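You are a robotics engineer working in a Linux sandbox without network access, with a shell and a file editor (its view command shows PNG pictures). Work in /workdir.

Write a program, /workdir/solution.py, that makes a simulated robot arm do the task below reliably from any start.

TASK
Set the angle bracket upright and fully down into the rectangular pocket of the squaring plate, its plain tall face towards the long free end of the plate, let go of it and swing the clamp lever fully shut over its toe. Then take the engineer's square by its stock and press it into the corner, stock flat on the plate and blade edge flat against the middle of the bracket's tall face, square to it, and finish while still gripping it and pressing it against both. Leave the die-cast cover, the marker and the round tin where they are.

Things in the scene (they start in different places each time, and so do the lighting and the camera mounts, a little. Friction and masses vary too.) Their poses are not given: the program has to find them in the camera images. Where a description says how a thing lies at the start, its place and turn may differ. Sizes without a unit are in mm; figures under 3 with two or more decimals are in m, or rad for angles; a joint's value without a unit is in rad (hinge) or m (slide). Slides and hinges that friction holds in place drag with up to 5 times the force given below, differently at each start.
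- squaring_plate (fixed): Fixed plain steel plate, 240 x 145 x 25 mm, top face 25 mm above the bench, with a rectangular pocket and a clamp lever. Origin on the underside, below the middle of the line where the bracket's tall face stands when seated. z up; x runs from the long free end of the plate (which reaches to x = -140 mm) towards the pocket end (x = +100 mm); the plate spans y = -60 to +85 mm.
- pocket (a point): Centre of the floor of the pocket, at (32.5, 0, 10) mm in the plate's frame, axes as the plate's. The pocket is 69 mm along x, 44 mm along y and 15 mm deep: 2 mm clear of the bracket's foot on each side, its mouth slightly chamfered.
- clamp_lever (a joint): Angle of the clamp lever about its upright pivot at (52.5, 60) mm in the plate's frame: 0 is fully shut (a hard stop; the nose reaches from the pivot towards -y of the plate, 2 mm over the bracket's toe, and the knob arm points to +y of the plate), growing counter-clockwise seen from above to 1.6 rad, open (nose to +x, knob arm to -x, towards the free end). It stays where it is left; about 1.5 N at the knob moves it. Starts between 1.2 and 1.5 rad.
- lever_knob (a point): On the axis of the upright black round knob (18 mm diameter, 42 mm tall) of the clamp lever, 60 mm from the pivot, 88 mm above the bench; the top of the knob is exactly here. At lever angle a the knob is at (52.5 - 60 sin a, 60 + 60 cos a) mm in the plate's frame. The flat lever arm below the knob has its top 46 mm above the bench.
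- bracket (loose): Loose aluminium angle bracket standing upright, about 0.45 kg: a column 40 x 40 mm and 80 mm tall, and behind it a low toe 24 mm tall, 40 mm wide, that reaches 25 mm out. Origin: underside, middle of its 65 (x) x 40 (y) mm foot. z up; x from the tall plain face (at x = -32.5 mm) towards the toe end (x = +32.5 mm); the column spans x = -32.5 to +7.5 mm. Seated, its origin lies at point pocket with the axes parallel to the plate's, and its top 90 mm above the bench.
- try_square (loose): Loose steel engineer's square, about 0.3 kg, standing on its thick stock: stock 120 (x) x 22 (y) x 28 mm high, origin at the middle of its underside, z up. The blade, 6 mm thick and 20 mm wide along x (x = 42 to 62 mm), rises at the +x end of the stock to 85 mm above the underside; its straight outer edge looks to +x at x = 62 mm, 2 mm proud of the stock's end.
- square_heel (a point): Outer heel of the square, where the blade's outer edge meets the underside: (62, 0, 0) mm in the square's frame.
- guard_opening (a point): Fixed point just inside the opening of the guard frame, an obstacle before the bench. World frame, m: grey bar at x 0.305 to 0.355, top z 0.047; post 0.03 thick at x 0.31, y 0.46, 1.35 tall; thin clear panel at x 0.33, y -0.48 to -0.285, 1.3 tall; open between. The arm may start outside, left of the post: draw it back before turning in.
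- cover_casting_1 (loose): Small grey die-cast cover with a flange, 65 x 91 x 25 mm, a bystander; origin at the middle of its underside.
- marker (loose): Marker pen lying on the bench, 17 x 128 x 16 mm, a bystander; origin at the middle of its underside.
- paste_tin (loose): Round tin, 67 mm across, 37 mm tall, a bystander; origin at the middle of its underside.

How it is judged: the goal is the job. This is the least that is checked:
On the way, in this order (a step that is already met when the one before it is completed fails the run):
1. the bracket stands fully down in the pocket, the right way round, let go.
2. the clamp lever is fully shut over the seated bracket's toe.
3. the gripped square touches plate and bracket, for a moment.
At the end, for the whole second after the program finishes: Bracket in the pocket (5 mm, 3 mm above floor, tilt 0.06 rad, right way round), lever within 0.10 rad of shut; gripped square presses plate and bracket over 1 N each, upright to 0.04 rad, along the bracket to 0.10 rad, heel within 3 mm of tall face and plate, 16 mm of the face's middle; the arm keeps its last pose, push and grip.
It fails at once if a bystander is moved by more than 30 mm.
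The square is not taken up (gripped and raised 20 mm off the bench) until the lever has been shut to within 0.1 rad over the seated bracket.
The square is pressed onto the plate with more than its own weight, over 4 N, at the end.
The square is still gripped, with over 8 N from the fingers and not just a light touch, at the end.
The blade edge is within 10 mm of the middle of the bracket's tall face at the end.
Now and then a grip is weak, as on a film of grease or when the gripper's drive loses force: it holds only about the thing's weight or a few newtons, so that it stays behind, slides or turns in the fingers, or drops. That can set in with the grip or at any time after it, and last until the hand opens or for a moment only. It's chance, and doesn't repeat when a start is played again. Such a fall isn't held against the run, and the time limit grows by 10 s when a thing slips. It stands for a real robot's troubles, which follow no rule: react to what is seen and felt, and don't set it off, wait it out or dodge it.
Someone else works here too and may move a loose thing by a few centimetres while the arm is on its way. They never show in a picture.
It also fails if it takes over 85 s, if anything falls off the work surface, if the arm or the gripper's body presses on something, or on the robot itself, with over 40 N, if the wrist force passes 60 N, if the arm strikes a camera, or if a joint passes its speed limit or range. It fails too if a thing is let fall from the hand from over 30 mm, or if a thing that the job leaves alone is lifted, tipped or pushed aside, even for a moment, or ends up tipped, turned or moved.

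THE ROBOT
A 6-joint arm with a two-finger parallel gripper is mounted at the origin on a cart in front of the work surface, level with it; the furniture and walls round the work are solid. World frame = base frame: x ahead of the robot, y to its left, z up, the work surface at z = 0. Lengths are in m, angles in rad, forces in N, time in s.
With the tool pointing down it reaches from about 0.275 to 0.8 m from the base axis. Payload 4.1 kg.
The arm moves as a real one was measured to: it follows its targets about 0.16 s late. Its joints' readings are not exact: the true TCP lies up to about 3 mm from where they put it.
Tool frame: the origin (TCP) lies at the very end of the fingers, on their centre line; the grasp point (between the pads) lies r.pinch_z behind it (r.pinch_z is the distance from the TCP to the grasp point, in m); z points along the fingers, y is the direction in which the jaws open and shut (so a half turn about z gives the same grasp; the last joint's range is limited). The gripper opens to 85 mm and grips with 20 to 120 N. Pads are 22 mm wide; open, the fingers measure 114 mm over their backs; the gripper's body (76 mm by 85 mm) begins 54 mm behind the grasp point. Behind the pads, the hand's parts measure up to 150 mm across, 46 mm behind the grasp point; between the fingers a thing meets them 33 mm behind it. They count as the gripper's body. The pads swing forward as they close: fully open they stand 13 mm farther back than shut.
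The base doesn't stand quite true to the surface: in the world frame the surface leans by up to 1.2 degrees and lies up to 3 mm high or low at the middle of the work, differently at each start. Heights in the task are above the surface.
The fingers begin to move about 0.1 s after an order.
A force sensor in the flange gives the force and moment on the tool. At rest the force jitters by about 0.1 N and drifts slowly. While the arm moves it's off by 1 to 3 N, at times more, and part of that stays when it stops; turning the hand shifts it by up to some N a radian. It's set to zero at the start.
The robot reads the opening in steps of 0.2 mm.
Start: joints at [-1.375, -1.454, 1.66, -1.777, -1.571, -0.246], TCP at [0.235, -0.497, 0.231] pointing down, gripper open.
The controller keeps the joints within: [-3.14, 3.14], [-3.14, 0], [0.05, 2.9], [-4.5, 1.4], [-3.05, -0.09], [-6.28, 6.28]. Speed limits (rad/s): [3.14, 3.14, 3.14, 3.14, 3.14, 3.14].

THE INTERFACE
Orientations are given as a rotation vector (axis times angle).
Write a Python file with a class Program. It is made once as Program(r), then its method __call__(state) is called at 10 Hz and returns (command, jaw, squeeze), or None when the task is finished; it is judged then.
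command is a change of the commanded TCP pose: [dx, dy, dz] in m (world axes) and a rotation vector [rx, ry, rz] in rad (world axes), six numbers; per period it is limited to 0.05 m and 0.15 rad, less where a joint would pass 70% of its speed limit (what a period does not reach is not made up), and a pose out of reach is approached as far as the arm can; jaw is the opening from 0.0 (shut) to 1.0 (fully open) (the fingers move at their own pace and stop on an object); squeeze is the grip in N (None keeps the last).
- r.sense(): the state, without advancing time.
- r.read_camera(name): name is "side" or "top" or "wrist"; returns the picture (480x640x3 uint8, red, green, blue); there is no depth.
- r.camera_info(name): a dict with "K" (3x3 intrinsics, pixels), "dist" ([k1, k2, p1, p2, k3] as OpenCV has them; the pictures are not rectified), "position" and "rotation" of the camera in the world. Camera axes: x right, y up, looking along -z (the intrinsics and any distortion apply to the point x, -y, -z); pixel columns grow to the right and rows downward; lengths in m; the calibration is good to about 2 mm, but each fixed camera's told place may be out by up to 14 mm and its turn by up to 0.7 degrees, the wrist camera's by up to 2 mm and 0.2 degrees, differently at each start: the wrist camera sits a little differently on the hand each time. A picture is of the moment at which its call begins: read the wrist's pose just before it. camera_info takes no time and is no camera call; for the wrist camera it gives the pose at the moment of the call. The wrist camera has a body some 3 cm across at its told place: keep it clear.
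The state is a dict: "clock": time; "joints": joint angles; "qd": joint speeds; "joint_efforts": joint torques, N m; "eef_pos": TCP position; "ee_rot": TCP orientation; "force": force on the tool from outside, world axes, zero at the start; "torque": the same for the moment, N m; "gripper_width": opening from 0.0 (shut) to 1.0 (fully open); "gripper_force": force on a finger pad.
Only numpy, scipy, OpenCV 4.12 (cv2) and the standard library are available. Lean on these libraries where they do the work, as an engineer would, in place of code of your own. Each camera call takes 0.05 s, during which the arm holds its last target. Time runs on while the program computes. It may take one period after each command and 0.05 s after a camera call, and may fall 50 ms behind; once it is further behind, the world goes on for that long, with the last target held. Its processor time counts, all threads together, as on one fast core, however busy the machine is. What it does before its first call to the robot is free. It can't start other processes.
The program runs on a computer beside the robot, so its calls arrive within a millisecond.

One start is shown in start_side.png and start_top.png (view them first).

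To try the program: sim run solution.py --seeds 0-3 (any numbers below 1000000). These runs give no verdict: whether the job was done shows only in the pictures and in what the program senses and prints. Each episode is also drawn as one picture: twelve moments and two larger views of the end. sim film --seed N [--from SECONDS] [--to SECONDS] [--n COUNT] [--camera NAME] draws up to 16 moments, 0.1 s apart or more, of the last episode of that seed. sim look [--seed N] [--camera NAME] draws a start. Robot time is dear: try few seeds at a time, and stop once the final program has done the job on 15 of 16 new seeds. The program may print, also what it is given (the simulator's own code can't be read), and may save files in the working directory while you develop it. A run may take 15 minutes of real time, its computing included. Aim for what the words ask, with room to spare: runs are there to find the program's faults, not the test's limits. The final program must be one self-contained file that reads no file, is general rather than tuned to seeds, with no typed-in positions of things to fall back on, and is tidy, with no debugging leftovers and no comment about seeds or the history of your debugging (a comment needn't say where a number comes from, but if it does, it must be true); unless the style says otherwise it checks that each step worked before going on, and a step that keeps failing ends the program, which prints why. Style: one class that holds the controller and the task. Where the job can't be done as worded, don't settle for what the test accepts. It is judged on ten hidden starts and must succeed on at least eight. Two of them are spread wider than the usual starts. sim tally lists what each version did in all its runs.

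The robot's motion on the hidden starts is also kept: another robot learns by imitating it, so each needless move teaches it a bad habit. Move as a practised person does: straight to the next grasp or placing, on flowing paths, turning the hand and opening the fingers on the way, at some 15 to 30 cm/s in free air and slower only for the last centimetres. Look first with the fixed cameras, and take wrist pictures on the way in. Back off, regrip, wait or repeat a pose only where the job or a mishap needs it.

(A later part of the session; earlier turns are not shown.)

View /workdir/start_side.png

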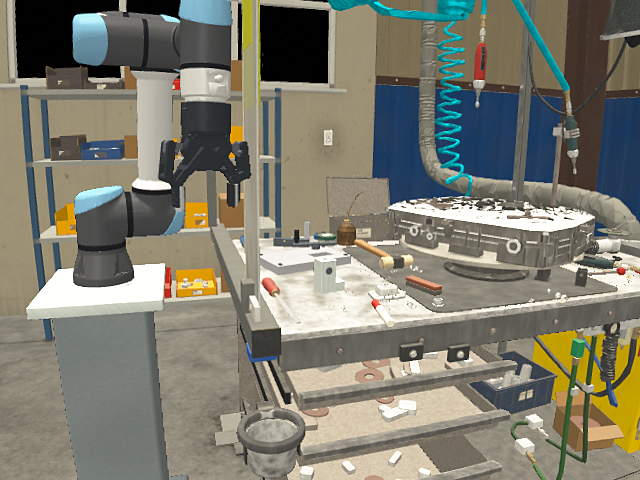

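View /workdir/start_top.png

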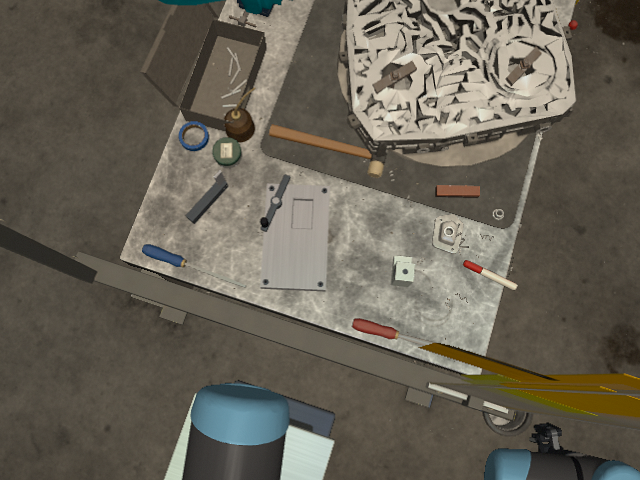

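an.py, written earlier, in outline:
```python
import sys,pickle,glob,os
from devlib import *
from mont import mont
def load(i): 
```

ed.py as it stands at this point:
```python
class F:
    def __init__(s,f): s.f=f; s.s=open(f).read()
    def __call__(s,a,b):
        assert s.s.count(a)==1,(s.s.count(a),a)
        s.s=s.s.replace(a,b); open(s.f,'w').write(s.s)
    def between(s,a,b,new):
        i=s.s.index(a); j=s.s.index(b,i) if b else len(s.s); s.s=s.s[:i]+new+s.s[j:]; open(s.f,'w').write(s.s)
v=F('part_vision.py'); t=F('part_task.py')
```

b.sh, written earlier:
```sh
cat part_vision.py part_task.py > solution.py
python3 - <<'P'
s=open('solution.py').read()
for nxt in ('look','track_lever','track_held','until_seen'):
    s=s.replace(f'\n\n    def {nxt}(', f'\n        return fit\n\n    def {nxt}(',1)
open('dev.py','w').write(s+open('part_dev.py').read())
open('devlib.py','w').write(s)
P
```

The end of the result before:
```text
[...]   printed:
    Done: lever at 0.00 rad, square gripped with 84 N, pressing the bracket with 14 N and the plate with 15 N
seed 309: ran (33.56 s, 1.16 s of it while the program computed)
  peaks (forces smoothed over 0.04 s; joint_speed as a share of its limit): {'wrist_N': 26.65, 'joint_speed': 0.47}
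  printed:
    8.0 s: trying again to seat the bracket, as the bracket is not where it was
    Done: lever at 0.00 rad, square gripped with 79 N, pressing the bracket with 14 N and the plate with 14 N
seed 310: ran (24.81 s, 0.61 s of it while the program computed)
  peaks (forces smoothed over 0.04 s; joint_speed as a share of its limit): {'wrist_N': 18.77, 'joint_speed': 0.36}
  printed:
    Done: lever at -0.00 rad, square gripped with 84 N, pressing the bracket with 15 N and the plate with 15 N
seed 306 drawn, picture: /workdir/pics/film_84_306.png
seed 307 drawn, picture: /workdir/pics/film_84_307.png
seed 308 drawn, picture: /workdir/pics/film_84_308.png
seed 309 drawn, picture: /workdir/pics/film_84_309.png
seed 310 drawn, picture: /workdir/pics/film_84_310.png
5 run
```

```bash
cd /workdir && sim run dev.py --seeds 307,309 | grep -v drawn; ls -t d | head -2; python3 - <<'E'
from an import *
fs=sorted(glob.glob('d/r_*'),key=os.path.getmtime)[-2:]
o=[]
for f in fs:
    L,V=load(f[4:-3]); print(f,len(V),[ (n,vec(L[0][n]) if L[0][n] is not None else None) for n in ('plate','bracket','square')])
    o+=[v['im'] for v in V[:3]]
mont(o,3,s=1)
E
```

View /workdir/m.png

```text
seed 307: ran (6.64 s, 0.69 s of it while the program computed)
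  peaks (forces smoothed over 0.04 s; joint_speed as a share of its limit): {'wrist_N': 1.18, 'joint_speed': 0.32}
  printed:
    id 3082664
    survey ['bracket', 'square']
    Stopped at 5.2 s: cannot find the bracket
seed 309: ran (33.52 s, 1.12 s of it while the program computed)
  peaks (forces smoothed over 0.04 s; joint_speed as a share of its limit): {'wrist_N': 26.64, 'joint_speed': 0.47}
  printed:
    id 3043209
    survey ['plate', 'square']
    7.9 s: trying again to seat the bracket, as the bracket is not where it was
    again 0.92 [ 0.481  0.19  -0.001] tilt 0.02
    Done: lever at 0.00 rad, square gripped with 79 N, pressing the bracket with 14 N and the plate with 14 N
    END [ 3.  -0.   0.6] [-0.     0.001  0.   ] seat [-0.1 -0.1 -0. ] lever 0.002 F [ 14.3   0.3 -14.2] g 79 margin 0.002
2 run
r_3043209.pk
r_3082664.pk
d/r_3082664.pk 3 [('plate', array([551.3, -13.7,  -1.0,   0.0,   0.0, -12.6])), ('bracket', None), ('square', None)]
d/r_3043209.pk 92 [('plate', None), ('bracket', array([495.6, 190.9,   0.2,  -0.1,  -0.1,  86.7])), ('square', None)]
```

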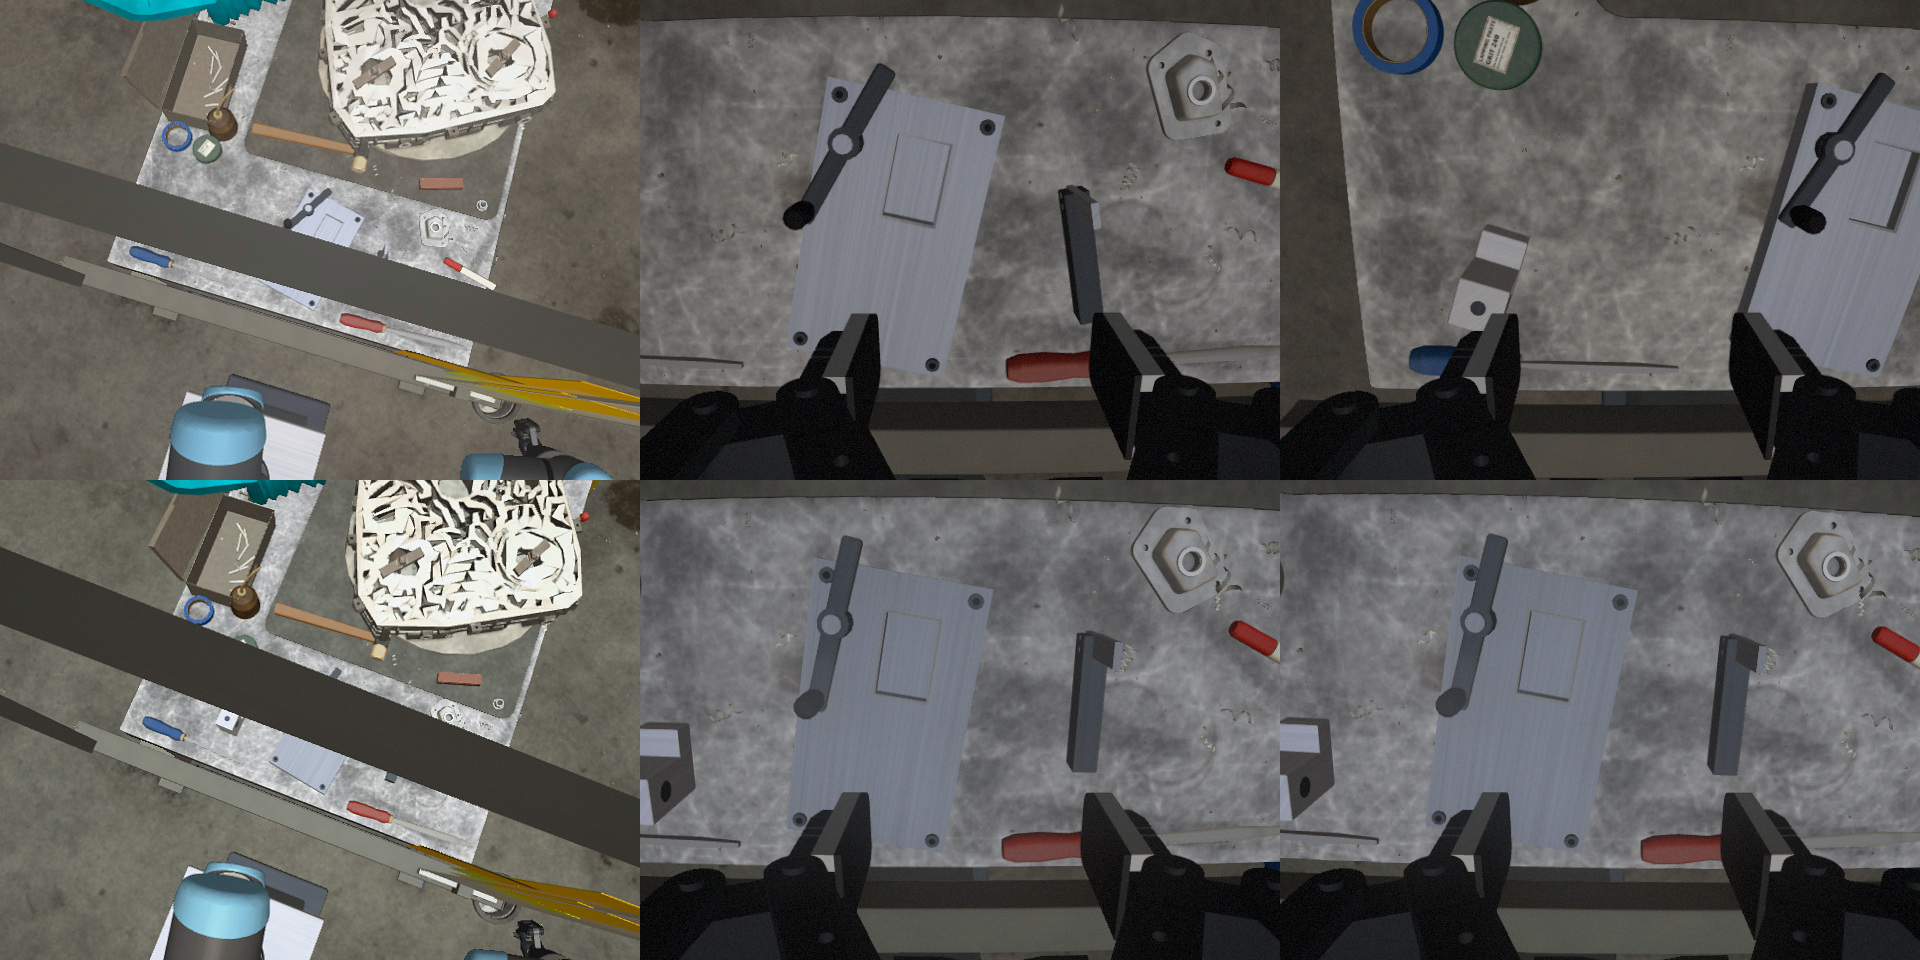

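```bash
cd /workdir && cat > s7.py <<'E'
from an import *
import time
L,V=load('3082664'); v=V[2]; view=make_view(v['im'],v['ci']); tool=pose(v['st']['eef_pos'],v['st']['ee_rot'])
view.screens=[(tool,hand_boxes(.06)[:6]+np.array([[-2*MM],[2*MM]]))]
m=bracket_model()
for base,span in ((pose(BENCH_MIDDLE),BENCH_SPAN),(pose((.5,.3,0)),(.06,.06))):
    turns=np.arange(-np.pi,np.pi,4.5*MM/np.linalg.norm(m.points[:,:2],axis=1).max())
    t=time.process_time()
    for c in sweep(view,m,base,span,turns,8):
        f=fit_edges(view,m,c,NEW_FIND,6*MM); print(vec(c),vec(f.pose),round(f.quality,2),round(f.count),round(match_contrast(view,m,f.pose),2))
    print(time.process_time()-t)
E
python3 s7.py; python3 an.py fits 3043209 3 9
```

```text
[497.5 295.0   0.0   0.0   0.0 -15.5] [497.1 294.1  -1.7   0.2   0.3 -17.8] 0.87 59 0.7
[ 637.5   30.0    0.0    0.0    0.0 -118.3] [ 638.0   30.8   -0.9   -0.0    0.1 -117.4] 0.33 71 1.0
[467.5 315.0   0.0   0.0   0.0 162.8] [469.2 316.1  -0.3   0.0  -0.0 162.5] 0.26 38 0.4
[562.5 -85.0   0.0   0.0   0.0 162.8] [562.3 -84.7  -0.2   0.0  -0.0 163.9] 0.43 22 0.7
[477.5 307.5   0.0   0.0   0.0 -22.3] [475.4 303.3  -0.1   0.1  -0.0 -22.3] 0.41 44 0.7
[455.0 320.0   0.0   0.0   0.0 -22.3] [454.6 317.4  -0.6   0.0   0.0 -21.1] 0.35 30 0.7
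[455.0 305.0   0.0   0.0   0.0  73.6] [453.3 303.3   0.1  -0.0  -0.0  72.8] 0.49 34 0.7
[632.5  47.5   0.0   0.0   0.0 155.9] [632.2  47.3  -0.2  -0.1  -0.0 154.9] 0.29 82 1.0
0.1978221819999999
[497.5 295.0   0.0   0.0   0.0 -15.5] [497.1 294.1  -1.7   0.2   0.3 -17.8] 0.87 59 0.7
[477.5 300.0   0.0   0.0   0.0 162.8] [475.1 301.0   0.6  -0.3   0.1 162.3] 0.68 34 0.7
[475.0 300.0   0.0   0.0   0.0 -15.5] [474.4 301.0   0.0   0.1  -0.0 -15.8] 0.47 44 0.7
[465.0 305.0   0.0   0.0   0.0 162.8] [465.3 304.3  -0.9  -0.2  -0.0 162.1] 0.67 27 0.7
[495.0 282.5   0.0   0.0   0.0  -8.6] [494.4 282.1  -0.2  -0.1   0.1 -12.4] 0.34 59 0.7
[480.0 312.5   0.0   0.0   0.0  73.6] [480.8 312.3  -1.0  -0.0  -0.1  72.4] 0.45 45 0.7
[492.5 307.5   0.0   0.0   0.0  73.6] [490.7 309.0   0.6  -0.0  -0.2  72.5] 0.48 52 0.7
[455.0 305.0   0.0   0.0   0.0  73.6] [453.3 303.3   0.1  -0.0  -0.0  72.8] 0.49 34 0.7
0.09484702600000006
3.40 lever         q0.62 n32 [607.5  23.0  -3.2   0.3   0.0  74.2]
3.91 bracket       q0.29 n35 [496.5 191.3   0.2  -0.1  -0.1  87.4]
4.16 bracket       q0.29 n33 [496.7 192.8   0.8  -0.1  -0.1  87.2]
4.41 bracket       q0.54 n11 [442.9 240.7   0.1  -0.1  -0.1  86.6]
4.66 bracket       q0.57 n60 [471.8 203.9  -0.1  -0.0  -0.4  89.5]
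4.91 bracket       q0.60 n72 [472.1 203.2  -0.0   0.0  -0.5  88.0]
5.16 bracket       q0.60 n74 [472.0 202.7  -0.1  -0.0  -0.5  87.8]
5.41 bracket       q0.53 n68 [471.4 201.7  -0.6   0.0  -0.1  88.5]
5.72 bracket       q0.52 n82 [470.3 201.5  -0.9   0.6  -0.1  88.1]
5.97 bracket       q0.51 n82 [471.2 201.2  -1.0  -0.1  -0.1  88.4]
6.22 bracket       q0.49 n80 [471.6 201.4  -0.6  -0.3  -0.1  88.5]
6.47 bracket       q0.47 n78 [471.9 201.5  -0.5  -0.2  -0.2  87.9]
6.72 bracket       q0.47 n78 [471.9 201.7  -0.3  -0.2  -0.2  87.9]
6.97 bracket       q0.47 n78 [471.9 201.6  -0.4  -0.2  -0.2  87.9]
7.22 bracket       q0.47 n78 [471.9 201.5  -0.5  -0.3  -0.2  87.9]
7.55 bracket       q0.47 n78 [471.8 201.7  -0.4  -0.2  -0.2  88.0]
7.86 bracket       q0.47 n78 [471.9 201.5  -0.5  -0.2  -0.2  87.9]
8.18 bracket       q0.46 n78 [472.0 201.5  -0.3  -0.3  -0.1  87.6]
```

```bash
cd /workdir && python3 - <<'E'
from ed import *
t("LOOKOUTS = ((0.58, -0.08, 0.32), (0.58, 0.2, 0.32))","LOOKOUTS = ((0.52, -0.1, 0.32), (0.52, 0.22, 0.32), (0.6, 0.3, 0.32), (0.6, -0.16, 0.32))")
t("""            found = search(view, part.model, part.pose, (0.06, 0.06), 0.12 if part is self.plate else 0.5)
""","""            doubtful = not part.seen and part.misses > 1        # it may have been half hidden from the top camera
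            turn_span = 0.12 if part is self.plate else np.pi if doubtful else 0.5
            found = search(view, part.model, part.pose, (0.06, 0.06), turn_span)
""")
E
sh b.sh; cat dev.py - > blind.py <<'E'
_Q=Program
class Program(_Q):
    def locate(s,view,parts):
        if s.ticks:
            super().locate(view,parts); print('look',round(s.state['clock'],1),[(p.name,(p.pose[:3,3]*1e3).round().tolist(),round(heading(p.pose),2)) for p in parts if p.pose is not None])
    def meddle(s,st,out): return None if s.held else out
E
sim run blind.py --seeds 13,14,23,4,25 | grep -v -e drawn -e peaks;  sim run dev.py --seeds 307,309,21 | grep -v drawn
```

```text
seed 13: ran (9.56 s, 0.81 s of it while the program computed)
  printed:
    id 3093559
    survey ['plate', 'bracket', 'square']
    look 2.9 [('plate', [574.0, 16.0, 1.0], np.float64(-0.06)), ('square', [576.0, -223.0, -0.0], np.float64(0.35))]
    look 5.2 [('bracket', [522.0, 362.0, -1.0], np.float64(0.67))]
seed 14: ran (10.02 s, 0.68 s of it while the program computed)
  printed:
    id 2549605
    survey ['plate', 'bracket', 'square']
    look 2.9 [('plate', [564.0, 53.0, -1.0], np.float64(-0.13)), ('bracket', [614.0, -118.0, -2.0], np.float64(0.13))]
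    look 5.0 [('square', [516.0, 376.0, -3.0], np.float64(0.03))]
seed 23: ran (10.62 s, 0.67 s of it while the program computed)
  printed:
    id 2660678
    survey ['plate', 'bracket', 'square']
    look 2.9 [('plate', [566.0, 14.0, 3.0], np.float64(-0.02)), ('bracket', [521.0, -307.0, 1.0], np.float64(0.33))]
    look 5.0 [('square', [561.0, 317.0, 0.0], np.float64(0.24))]
seed 4: ran (9.29 s, 0.54 s of it while the program computed)
  printed:
    id 3074582
    survey ['plate', 'bracket', 'square']
    look 2.9 [('plate', [561.0, -30.0, 1.0], np.float64(-0.14)), ('square', [498.0, -303.0, -0.0], np.float64(-0.36))]
    look 4.9 [('bracket', [628.0, 253.0, -2.0], np.float64(0.1))]
seed 25: ran (10.22 s, 0.67 s of it while the program computed)
  printed:
    id 2938036
    survey ['plate', 'bracket', 'square']
    look 2.9 [('plate', [571.0, -25.0, -1.0], np.float64(0.09)), ('bracket', [480.0, -185.0, -1.0], np.float64(-0.05))]
    look 5.0 [('square', [595.0, 228.0, 1.0], np.float64(-0.5))]
5 run
seed 307: ran (32.72 s, 0.62 s of it while the program computed)
  peaks (forces smoothed over 0.04 s; joint_speed as a share of its limit): {'wrist_N': 22.53, 'joint_speed': 0.45}
  printed:
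    id 3082664
    survey ['bracket', 'square']
    moved square 23.45 g 83
    24.2 s: trying again to press the square into the corner, as it has slipped in the fingers
    Done: lever at 0.00 rad, square gripped with 83 N, pressing the bracket with 14 N and the plate with 16 N
    END [ 2.3 -0.1  2. ] [0.002 0.006 0.001] seat [ 0.1 -0.2 -0.2] lever 0.0 F [ 13.7  -1.  -15.8] g 83 margin 0.006
seed 309: ran (28.94 s, 0.59 s of it while the program computed)
  peaks (forces smoothed over 0.04 s; joint_speed as a share of its limit): {'wrist_N': 27.19, 'joint_speed': 0.51}
  printed:
    id 3043209
    survey ['plate', 'square']
    19.9 s: trying again to press the square into the corner, as the grip is weak
    weak square 19.94 g 32
    Done: lever at 0.00 rad, square gripped with 79 N, pressing the bracket with 14 N and the plate with 15 N
    END [ 2.5 -0.2  0.3] [0.    0.    0.001] seat [ 0.4  0.1 -0.1] lever 0.001 F [ 14.2  -0.7 -14.7] g 79 margin 0.002
seed 21: ran (28.61 s, 0.76 s of it while the program computed)
  peaks (forces smoothed over 0.04 s; joint_speed as a share of its limit): {'wrist_N': 18.25, 'joint_speed': 0.46}
  printed:
    id 3171297
    survey ['plate', 'bracket', 'square']
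    Done: lever at 0.00 rad, square gripped with 76 N, pressing the bracket with 14 N and the plate with 15 N
    END [ 2.4 -0.   1.3] [-0.005  0.004 -0.001] seat [ 0.2 -0.   0. ] lever 0.001 F [ 13.6  -0.2 -15.2] g 76 margin 0.022
3 run
```

```bash
cd /workdir && python3 an.py fits 3082664 21 26 | grep -v -e plate -e lever; python3 an.py log 3082664 22 27.5 | cut -c1-150
```

```text
21.45 held square   q0.83 n51 [ 6.6 -0.9 -6.9  3.9 -3.7  0.3]
21.70 held square   q0.83 n51 [ 6.6 -0.9 -6.9  4.0 -3.7  0.3]
21.95 held square   q0.81 n51 [ 6.6 -0.9 -6.9  3.9 -3.7  0.3]
22.20 held square   q0.79 n51 [ 6.6 -1.0 -7.0  3.9 -3.7  0.3]
22.45 held square   q0.79 n51 [ 6.6 -1.0 -6.9  3.9 -3.7  0.3]
22.70 held square   q0.77 n51 [ 6.6 -1.0 -6.9  3.9 -3.7  0.3]
22.95 held square   q0.80 n51 [ 6.6 -1.0 -6.8  4.0 -3.7  0.4]
23.20 held square   q0.82 n51 [ 6.6 -0.9 -6.8  4.0 -3.7  0.3]
23.45 held square   q0.82 n40 [ 5.9 -2.3 -9.2 -0.0 -1.7  0.0]
23.70 held square   q0.81 n41 [ 5.9 -2.3 -9.2 -0.1 -1.7  0.1]
23.95 held square   q0.81 n41 [ 5.9 -2.3 -9.2 -0.1 -1.7  0.1]
24.20 held square   q0.82 n41 [ 5.9 -2.3 -9.2 -0.1 -1.7  0.1]
24.45 held square   q0.84 n40 [ 5.9 -2.3 -9.1 -0.1 -1.7  0.1]
24.70 held square   q0.84 n40 [ 5.9 -2.3 -9.2 -0.1 -1.7  0.1]
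24.95 held square   q0.84 n40 [ 5.9 -2.3 -9.2 -0.1 -1.7  0.1]
25.20 held square   q0.82 n41 [ 5.9 -2.3 -9.2 -0.1 -1.7  0.1]
25.45 held square   q0.83 n40 [ 5.9 -2.3 -9.2 -0.1 -1.7  0.1]
22.10 press_square/carry/follow              [ 502.8 -185.9   78.9] [-3.6 12.1 34.7] F [-2.8  0.4 -3.9] w20.5 g77 cpu0
22.20 press_square/carry/follow              [ 502.0 -183.7   93.0] [-7.9 27.4 25.9] F [-2.8 -1.8 -3.4] w20.5 g77 cpu29
22.35 press_square/carry/follow              [ 499.5 -174.7  109.6] [-12.0  41.2  10.4] F [-2.2 -3.2 -1.9] w20.5 g77 cpu0
22.45 press_square/carry/follow              [ 495.9 -162.1  115.3] [-15.0  52.5   4.7] F [-2.1 -3.9 -2.4] w20.5 g77 cpu26
22.60 press_square/carry/follow              [ 489.0 -137.8  119.0] [-14.5  52.1   1.0] F [-2.2 -2.2 -4.6] w20.5 g77 cpu0
22.70 press_square/carry/follow              [ 483.8 -119.1  119.5] [-15.3  57.3   0.5] F [-0.7 -2.2 -2.6] w20.5 g77 cpu27
22.85 press_square/carry/follow              [476.1 -90.8 119.7] [-13.0  50.7  -1.2] F [-2.5 -0.2 -3.5] w20.5 g77 cpu0
22.95 press_square/carry/follow              [471.3 -71.7 119.6] [-12.0  47.1  -6.6] F [-1.6 -2.2 -3.9] w20.5 g77 cpu32
23.10 press_square/carry/follow              [464.7 -45.6 118.2] [ -7.6  28.5 -16.1] F [-2.7  0.4 -4.7] w20.5 g77 cpu0
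23.20 press_square/carry/follow              [461.4 -32.4 114.2] [ -5.1  17.0 -27.0] F [-4.4  0.2 -3.9] w20.5 g77 cpu31
23.35 press_square/carry/follow              [458.0 -20.1 103.4] [ -2.0   4.6 -31.7] F [-3.2  0.2 -1.8] w20.1 g84 cpu1
23.45 press_square/follow                    [457.0 -17.0  92.7] [ -1.0   1.6 -33.2] F [-4.1 -1.9 -2.7] w20.1 g83 cpu84
23.60 press_square/follow                    [456.0 -15.7  75.0] [  1.1   0.2 -23.0] F [-2.9 -2.2 -3.7] w20.1 g83 cpu1
23.70 press_square/follow                    [456.1 -15.4  64.9] [  4.1  -0.5 -16.8] F [-2.0 -1.3 -4.9] w20.1 g83 cpu36
23.85 press_square/follow                    [456.9 -15.4  54.1] [ 7.8 -1.3 -8.9] F [-2.4 -0.0 -5.2] w20.1 g83 cpu2
23.95 press_square/follow                    [459.0 -15.7  49.9] [10.1 -1.9 -8.2] F [-3.4 -0.8 -3.1] w20.1 g83 cpu36
24.10 press_square/follow                    [463.5 -16.5  45.6] [ 8.8 -1.7 -6.5] F [-3.3 -0.6 -4.4] w20.1 g83 cpu0
24.20 recover/hold                           [466.9 -17.2  43.0] [0.0 0.0 0.0] F [-3.3 -1.2 -3.9] w20.1 g83 cpu37
24.35 recover/hold                           [470.4 -17.8  40.1] [-3.4  0.6  2.9] F [-1.8 -1.0 -4.0] w20.1 g83 cpu0
24.45 recover/put_down/follow                [468.5 -17.5  41.3] [-1.6  0.3  1.0] F [-2.1 -0.9 -3.4] w20.1 g83 cpu21
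24.60 recover/put_down/feel                  [467.1 -17.2  42.5] [-0.1 -0.0 -1.6] F [-2.6 -1.0 -3.6] w20.1 g83 cpu1
24.70 recover/put_down/feel                  [466.8 -17.1  42.2] [ 0.1 -0.1 -3.2] F [-2.6 -0.3 -3.3] w20.1 g83 cpu20
24.85 recover/put_down/feel                  [466.7 -17.1  40.8] [ 0.2 -0.1 -3.3] F [-2.5 -0.7 -3.4] w20.1 g83 cpu1
24.95 recover/put_down/feel                  [466.7 -17.1  39.6] [ 0.2 -0.1 -3.0] F [-2.7 -0.8 -3.4] w20.1 g83 cpu23
25.10 recover/put_down/feel                  [466.7 -17.1  37.7] [ 0.2 -0.1 -2.2] F [-2.2  0.1 -3.8] w20.1 g83 cpu0
25.20 recover/put_down/feel                  [466.7 -17.1  36.8] [ 0.2 -0.1 -2.2] F [-2.6 -0.5 -3.4] w20.1 g83 cpu24
25.35 recover/put_down/feel                  [466.7 -17.1  35.5] [ 0.2 -0.1 -2.0] F [-2.5  0.1 -3.1] w20.1 g83 cpu0
25.45 recover/put_down/feel                  [466.7 -17.1  34.7] [ 0.2 -0.1 -2.2] F [-2.4 -0.4 -3.5] w20.1 g83 cpu20
25.60 recover/put_down/release/hold          [467.2 -17.3  34.2] [0.0 0.0 0.0] F [-6.4 -0.1 15.7] w20.1 g86 cpu0
25.70 recover/put_down/release/hold          [467.7 -17.4  34.1] [-0.4  0.1  0.1] F [-7.1  0.7 19.8] w20.1 g86 cpu0
25.80 recover/put_down/release/hold          [467.1 -17.2  33.8] [ 0.1 -0.0  0.4] F [-3.0 -0.3 -0.2] w33.3 g0 cpu0
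25.90 recover/hold                           [467.2 -17.3  34.0] [ 0.0 -0.0  0.1] F [-2.7 -0.4 -0.4] w38.9 g0 cpu1
26.00 recover/hold                           [467.2 -17.3  34.1] [ 0.0 -0.0  0.0] F [-2.8 -0.6 -0.4] w38.9 g0 cpu0
26.10 press_square/take/pick/follow          [467.2 -17.3  34.2] [ 0.9 -0.4 -0.2] F [-2.6 -0.4 -0.3] w38.9 g0 cpu43
26.25 press_square/take/pick/follow          [467.4 -17.3  34.2] [ 3.2 -1.5 -0.9] F [-2.7 -0.8 -0.1] w38.9 g0 cpu1
26.35 press_square/take/pick/hold            [468.0 -17.6  33.9] [ 5.6 -2.6 -1.5] F [-2.6 -1.1 -0.7] w42.0 g0 cpu22
26.50 press_square/take/pick/hold            [470.3 -18.7  33.4] [ 5.5 -2.6 -1.5] F [-2.4 -0.7 -0.0] w42.0 g0 cpu1
26.60 press_square/take/pick/hold            [472.4 -19.7  32.7] [ 4.0 -1.9 -1.1] F [-2.4 -1.4 -0.4] w42.0 g0 cpu24
26.75 press_square/take/pick/close_on/hold   [475.0 -21.0  32.0] [ 1.4 -0.7 -0.3] F [-3.2 -0.6 -0.2] w42.0 g0 cpu0
26.85 press_square/take/pick/close_on/hold   [475.9 -21.4  31.8] [ 0.5 -0.2 -0.1] F [-1.7 -1.4 -0.1] w42.0 g0 cpu0
26.95 press_square/take/pick/close_on/hold   [476.3 -21.5  31.7] [ 0.2 -0.1 -0.0] F [-2.1 -0.9 -0.4] w28.8 g0 cpu0
27.05 press_square/take/pick/close_on/hold   [476.7 -21.7  32.0] [-0.2  0.1 -0.3] F [-2.8 -0.6  4.8] w20.3 g82 cpu1
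27.15 press_square/follow                    [476.7 -21.7  32.0] [ 0.2 -0.0 -0.1] F [-3.4 -0.9  5.4] w20.3 g82 cpu0
27.25 press_square/follow                    [476.7 -21.7  32.0] [1.6 0.1 0.3] F [-4.1 -0.6  5.8] w20.3 g82 cpu37
27.40 press_square/follow                    [477.0 -21.7  32.0] [3.4 0.6 0.9] F [-3.5 -0.7  2.6] w20.3 g82 cpu2
27.50 press_square/hold                      [477.8 -21.5  32.1] [4.4 1.0 1.3] F [-2.7 -1.1 -2.6] w20.3 g81 cpu38
```

```bash
cd /workdir && md5sum solution.py && sim run solution.py --seeds 400-407 | grep -v -e drawn -e printed
```

```text
08d1a63c19b89e2cf2e8f9c311117f5d  solution.py
seed 400: ran (23.98 s, 0.38 s of it while the program computed)
  peaks (forces smoothed over 0.04 s; joint_speed as a share of its limit): {'wrist_N': 27.19, 'joint_speed': 0.33}
    Done: lever at 0.00 rad, square gripped with 84 N, pressing the bracket with 14 N and the plate with 15 N
seed 401: ran (23.82 s, 0.53 s of it while the program computed)
  peaks (forces smoothed over 0.04 s; joint_speed as a share of its limit): {'wrist_N': 21.97, 'joint_speed': 0.32}; upsets: ['bracket was moved 19 mm at 3.1 s']
    Done: lever at 0.00 rad, square gripped with 79 N, pressing the bracket with 15 N and the plate with 14 N
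seed 402: ran (27.27 s, 0.47 s of it while the program computed)
  peaks (forces smoothed over 0.04 s; joint_speed as a share of its limit): {'wrist_N': 22.07, 'joint_speed': 0.46}; upsets: ['bracket was moved 20 mm at 3.1 s']
    Done: lever at 0.00 rad, square gripped with 82 N, pressing the bracket with 12 N and the plate with 16 N
seed 403: ran (29.82 s, 0.97 s of it while the program computed)
  peaks (forces smoothed over 0.04 s; joint_speed as a share of its limit): {'wrist_N': 24.01, 'joint_speed': 0.33}; upsets: ['bracket was moved 28 mm at 3.2 s']
    20.5 s: trying again to press the square into the corner, as the grip is weak
    Done: lever at 0.00 rad, square gripped with 85 N, pressing the bracket with 14 N and the plate with 15 N
seed 404: ran (26.46 s, 0.56 s of it while the program computed)
  peaks (forces smoothed over 0.04 s; joint_speed as a share of its limit): {'wrist_N': 19.77, 'joint_speed': 0.4}; upsets: ['bracket was moved 27 mm at 3.8 s']
    Done: lever at -0.00 rad, square gripped with 77 N, pressing the bracket with 14 N and the plate with 15 N
seed 405: ran (27.79 s, 1.04 s of it while the program computed)
  peaks (forces smoothed over 0.04 s; joint_speed as a share of its limit): {'wrist_N': 28.05, 'joint_speed': 0.46}
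    Done: lever at 0.00 rad, square gripped with 84 N, pressing the bracket with 14 N and the plate with 15 N
seed 406: ran (29.04 s, 1.09 s of it while the program computed)
  peaks (forces smoothed over 0.04 s; joint_speed as a share of its limit): {'wrist_N': 24.41, 'joint_speed': 0.44}
    6.1 s: trying again to seat the bracket, as the grip is weak
    Done: lever at 0.00 rad, square gripped with 83 N, pressing the bracket with 14 N and the plate with 16 N
seed 407: ran (30.64 s, 0.44 s of it while the program computed)
  peaks (forces smoothed over 0.04 s; joint_speed as a share of its limit): {'wrist_N': 24.56, 'joint_speed': 0.32}
    19.6 s: trying again to press the square into the corner, as it has slipped in the fingers
    23.4 s: trying again to press the square into the corner, as the grip is weak
    Done: lever at 0.00 rad, square gripped with 82 N, pressing the bracket with 14 N and the plate with 14 N
8 run
```

```bash
cd /workdir && sim run solution.py --seeds 408-415 | grep -v -e drawn -e printed; sim tally | tail -4; python3 - <<'E'
import cv2,glob,numpy as np
o=[]
for s in range(400,416):
    im=cv2.imread(sorted(glob.glob(f'/workdir/pics/film_*_{s}.png'))[-1]); w=im[675:,:600]; t=cv2.resize(im[800:1000,760:1030],(240,178))
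    w=w.copy(); w[-178:,:240]=t; cv2.putText(w,str(s),(500,30),0,1,(0,255,255),2); o.append(cv2.resize(w,(480,360)))
cv2.imwrite('/workdir/m.png',np.vstack([np.hstack(o[i:i+4]) for i in range(0,16,4)]))
E
```

View /workdir/m.png

```text
seed 408: ran (29.36 s, 0.41 s of it while the program computed)
  peaks (forces smoothed over 0.04 s; joint_speed as a share of its limit): {'wrist_N': 29.8, 'joint_speed': 0.46}; upsets: ['bracket was moved 26 mm at 3.2 s']
    19.5 s: trying again to press the square into the corner, as the grip is weak
    Done: lever at 0.00 rad, square gripped with 84 N, pressing the bracket with 14 N and the plate with 16 N
seed 409: ran (25.64 s, 0.39 s of it while the program computed)
  peaks (forces smoothed over 0.04 s; joint_speed as a share of its limit): {'wrist_N': 18.35, 'joint_speed': 0.47}
    Done: lever at 0.00 rad, square gripped with 78 N, pressing the bracket with 13 N and the plate with 15 N
seed 410: ran (24.47 s, 0.42 s of it while the program computed)
  peaks (forces smoothed over 0.04 s; joint_speed as a share of its limit): {'wrist_N': 29.19, 'joint_speed': 0.32}
    Done: lever at 0.00 rad, square gripped with 84 N, pressing the bracket with 14 N and the plate with 16 N
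seed 411: ran (23.98 s, 0.63 s of it while the program computed)
  peaks (forces smoothed over 0.04 s; joint_speed as a share of its limit): {'wrist_N': 20.34, 'joint_speed': 0.34}; upsets: ['bracket was moved 29 mm at 3.2 s']
    Done: lever at 0.00 rad, square gripped with 84 N, pressing the bracket with 14 N and the plate with 15 N
seed 412: ran (25.25 s, 0.4 s of it while the program computed)
  peaks (forces smoothed over 0.04 s; joint_speed as a share of its limit): {'wrist_N': 28.57, 'joint_speed': 0.48}
    Done: lever at 0.00 rad, square gripped with 83 N, pressing the bracket with 14 N and the plate with 15 N
seed 413: ran (27.43 s, 0.93 s of it while the program computed)
  peaks (forces smoothed over 0.04 s; joint_speed as a share of its limit): {'wrist_N': 26.71, 'joint_speed': 0.48}; upsets: ['bracket was moved 29 mm at 3.6 s']
    Done: lever at 0.00 rad, square gripped with 82 N, pressing the bracket with 12 N and the plate with 16 N
seed 414: ran (31.95 s, 1.0 s of it while the program computed)
  peaks (forces smoothed over 0.04 s; joint_speed as a share of its limit): {'wrist_N': 25.38, 'joint_speed': 0.46}
    22.4 s: trying again to press the square into the corner, as it has slipped in the fingers
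    Done: lever at 0.00 rad, square gripped with 83 N, pressing the bracket with 14 N and the plate with 16 N
seed 415: ran (27.42 s, 0.42 s of it while the program computed)
  peaks (forces smoothed over 0.04 s; joint_speed as a share of its limit): {'wrist_N': 19.79, 'joint_speed': 0.45}
    Done: lever at 0.00 rad, square gripped with 83 N, pressing the bracket with 13 N and the plate with 16 N
8 run
version 21, dev.py: 2 runs, on seeds 307,309; peak wrist force 27 N, highest fall 0 mm, largest shift of a thing to be left alone 0 mm
version 22, blind.py: 5 runs, on seeds 4,13-14,23,25; peak wrist force 7 N, highest fall 0 mm, largest shift of a thing to be left alone 0 mm
version 23, dev.py: 3 runs, on seeds 21,307,309; peak wrist force 27 N, highest fall 0 mm, largest shift of a thing to be left alone 0 mm
version 24, solution.py as it stands: 16 runs, on seeds 400-415; peak wrist force 30 N, highest fall 0 mm, largest shift of a thing to be left alone 0 mm
```

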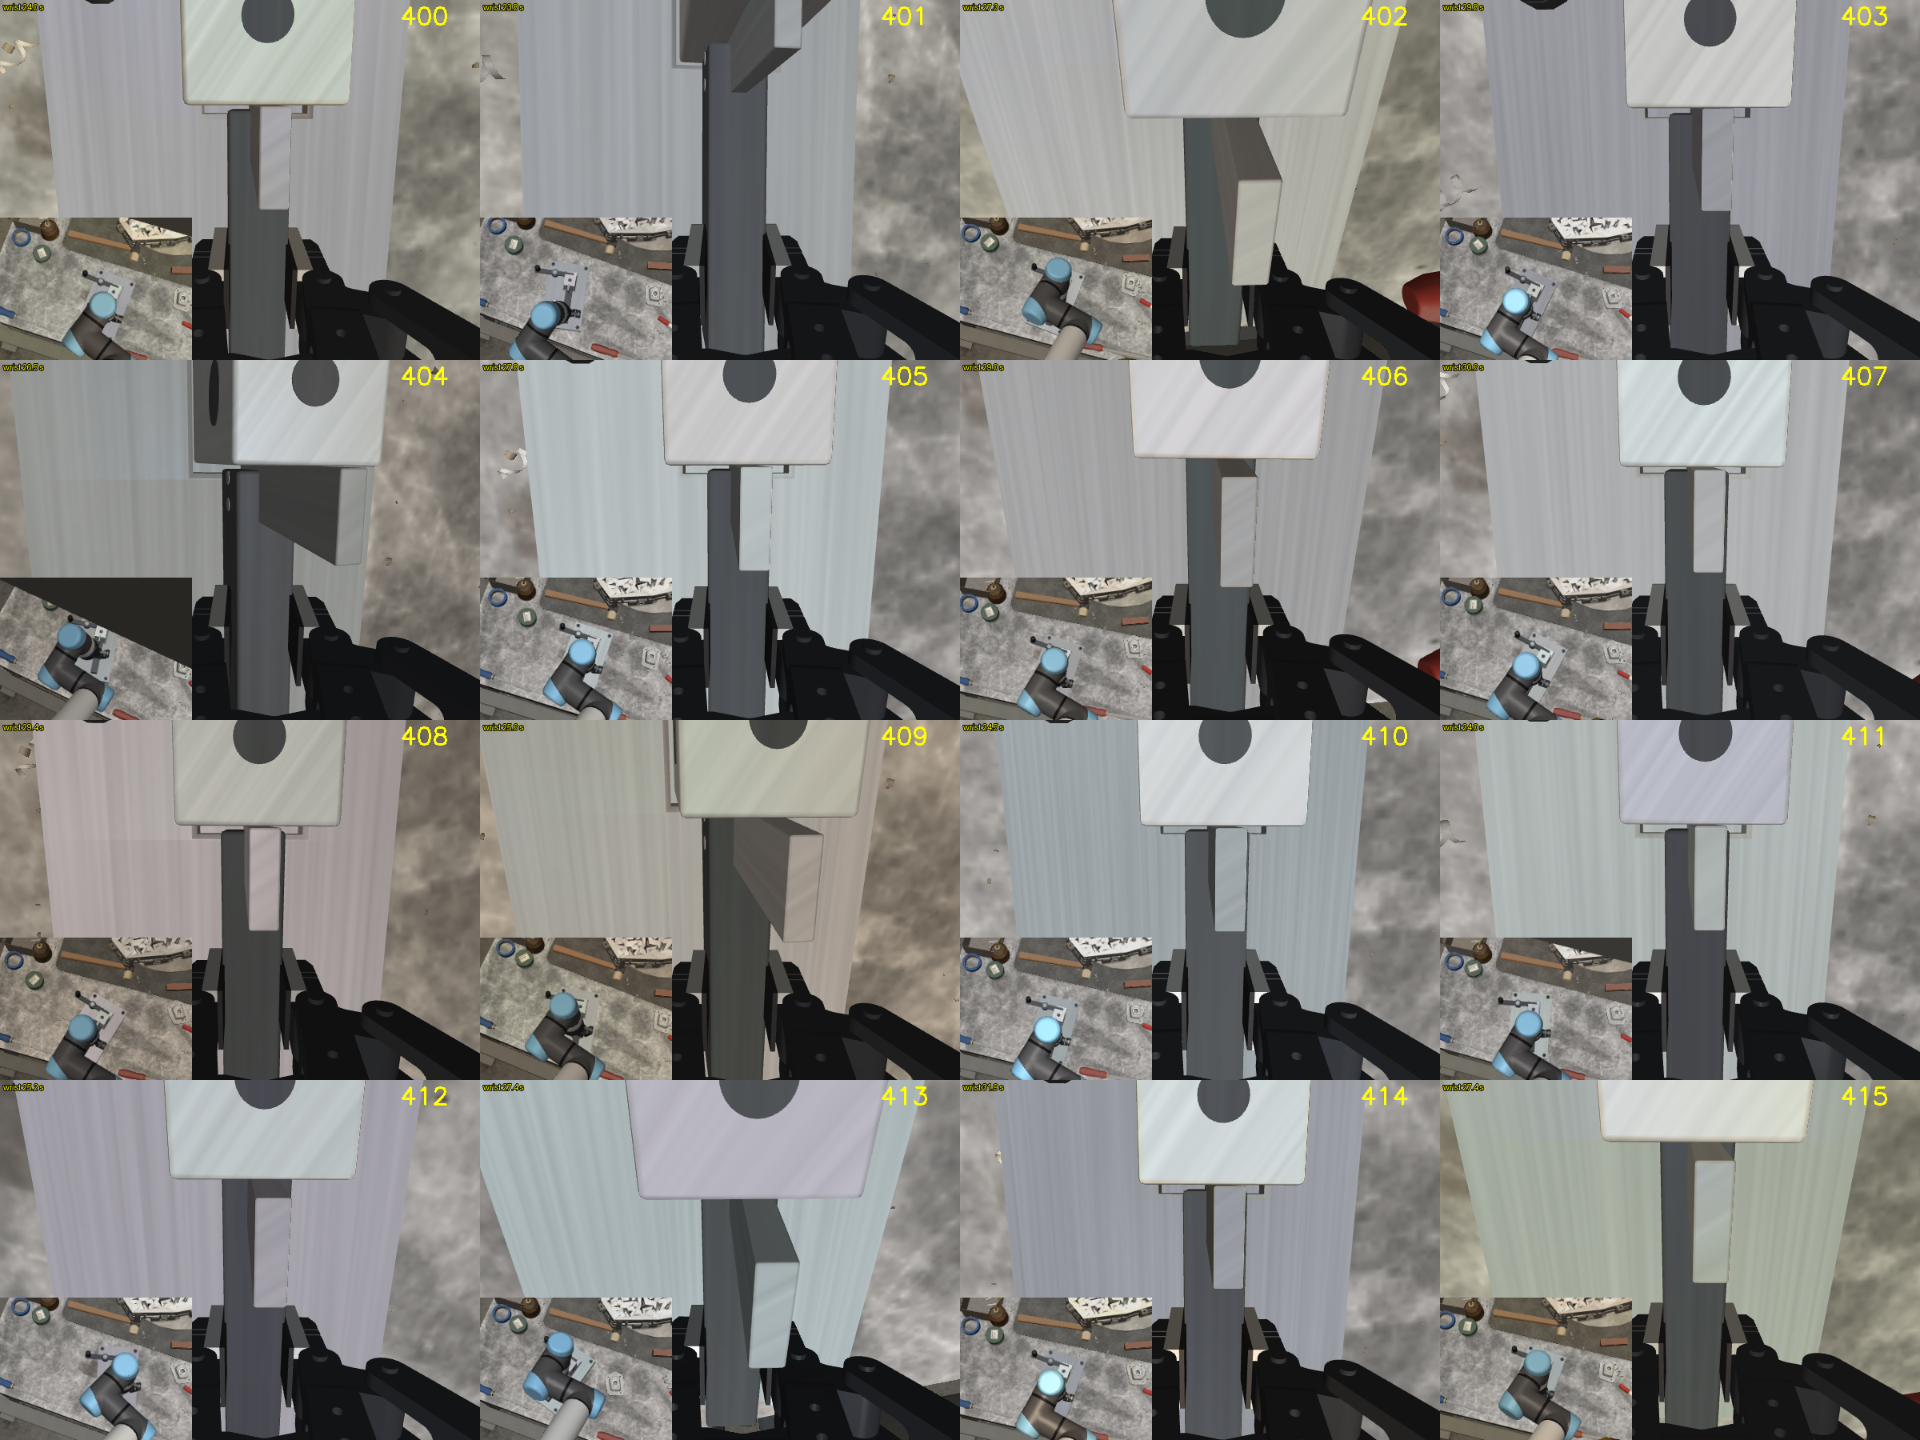

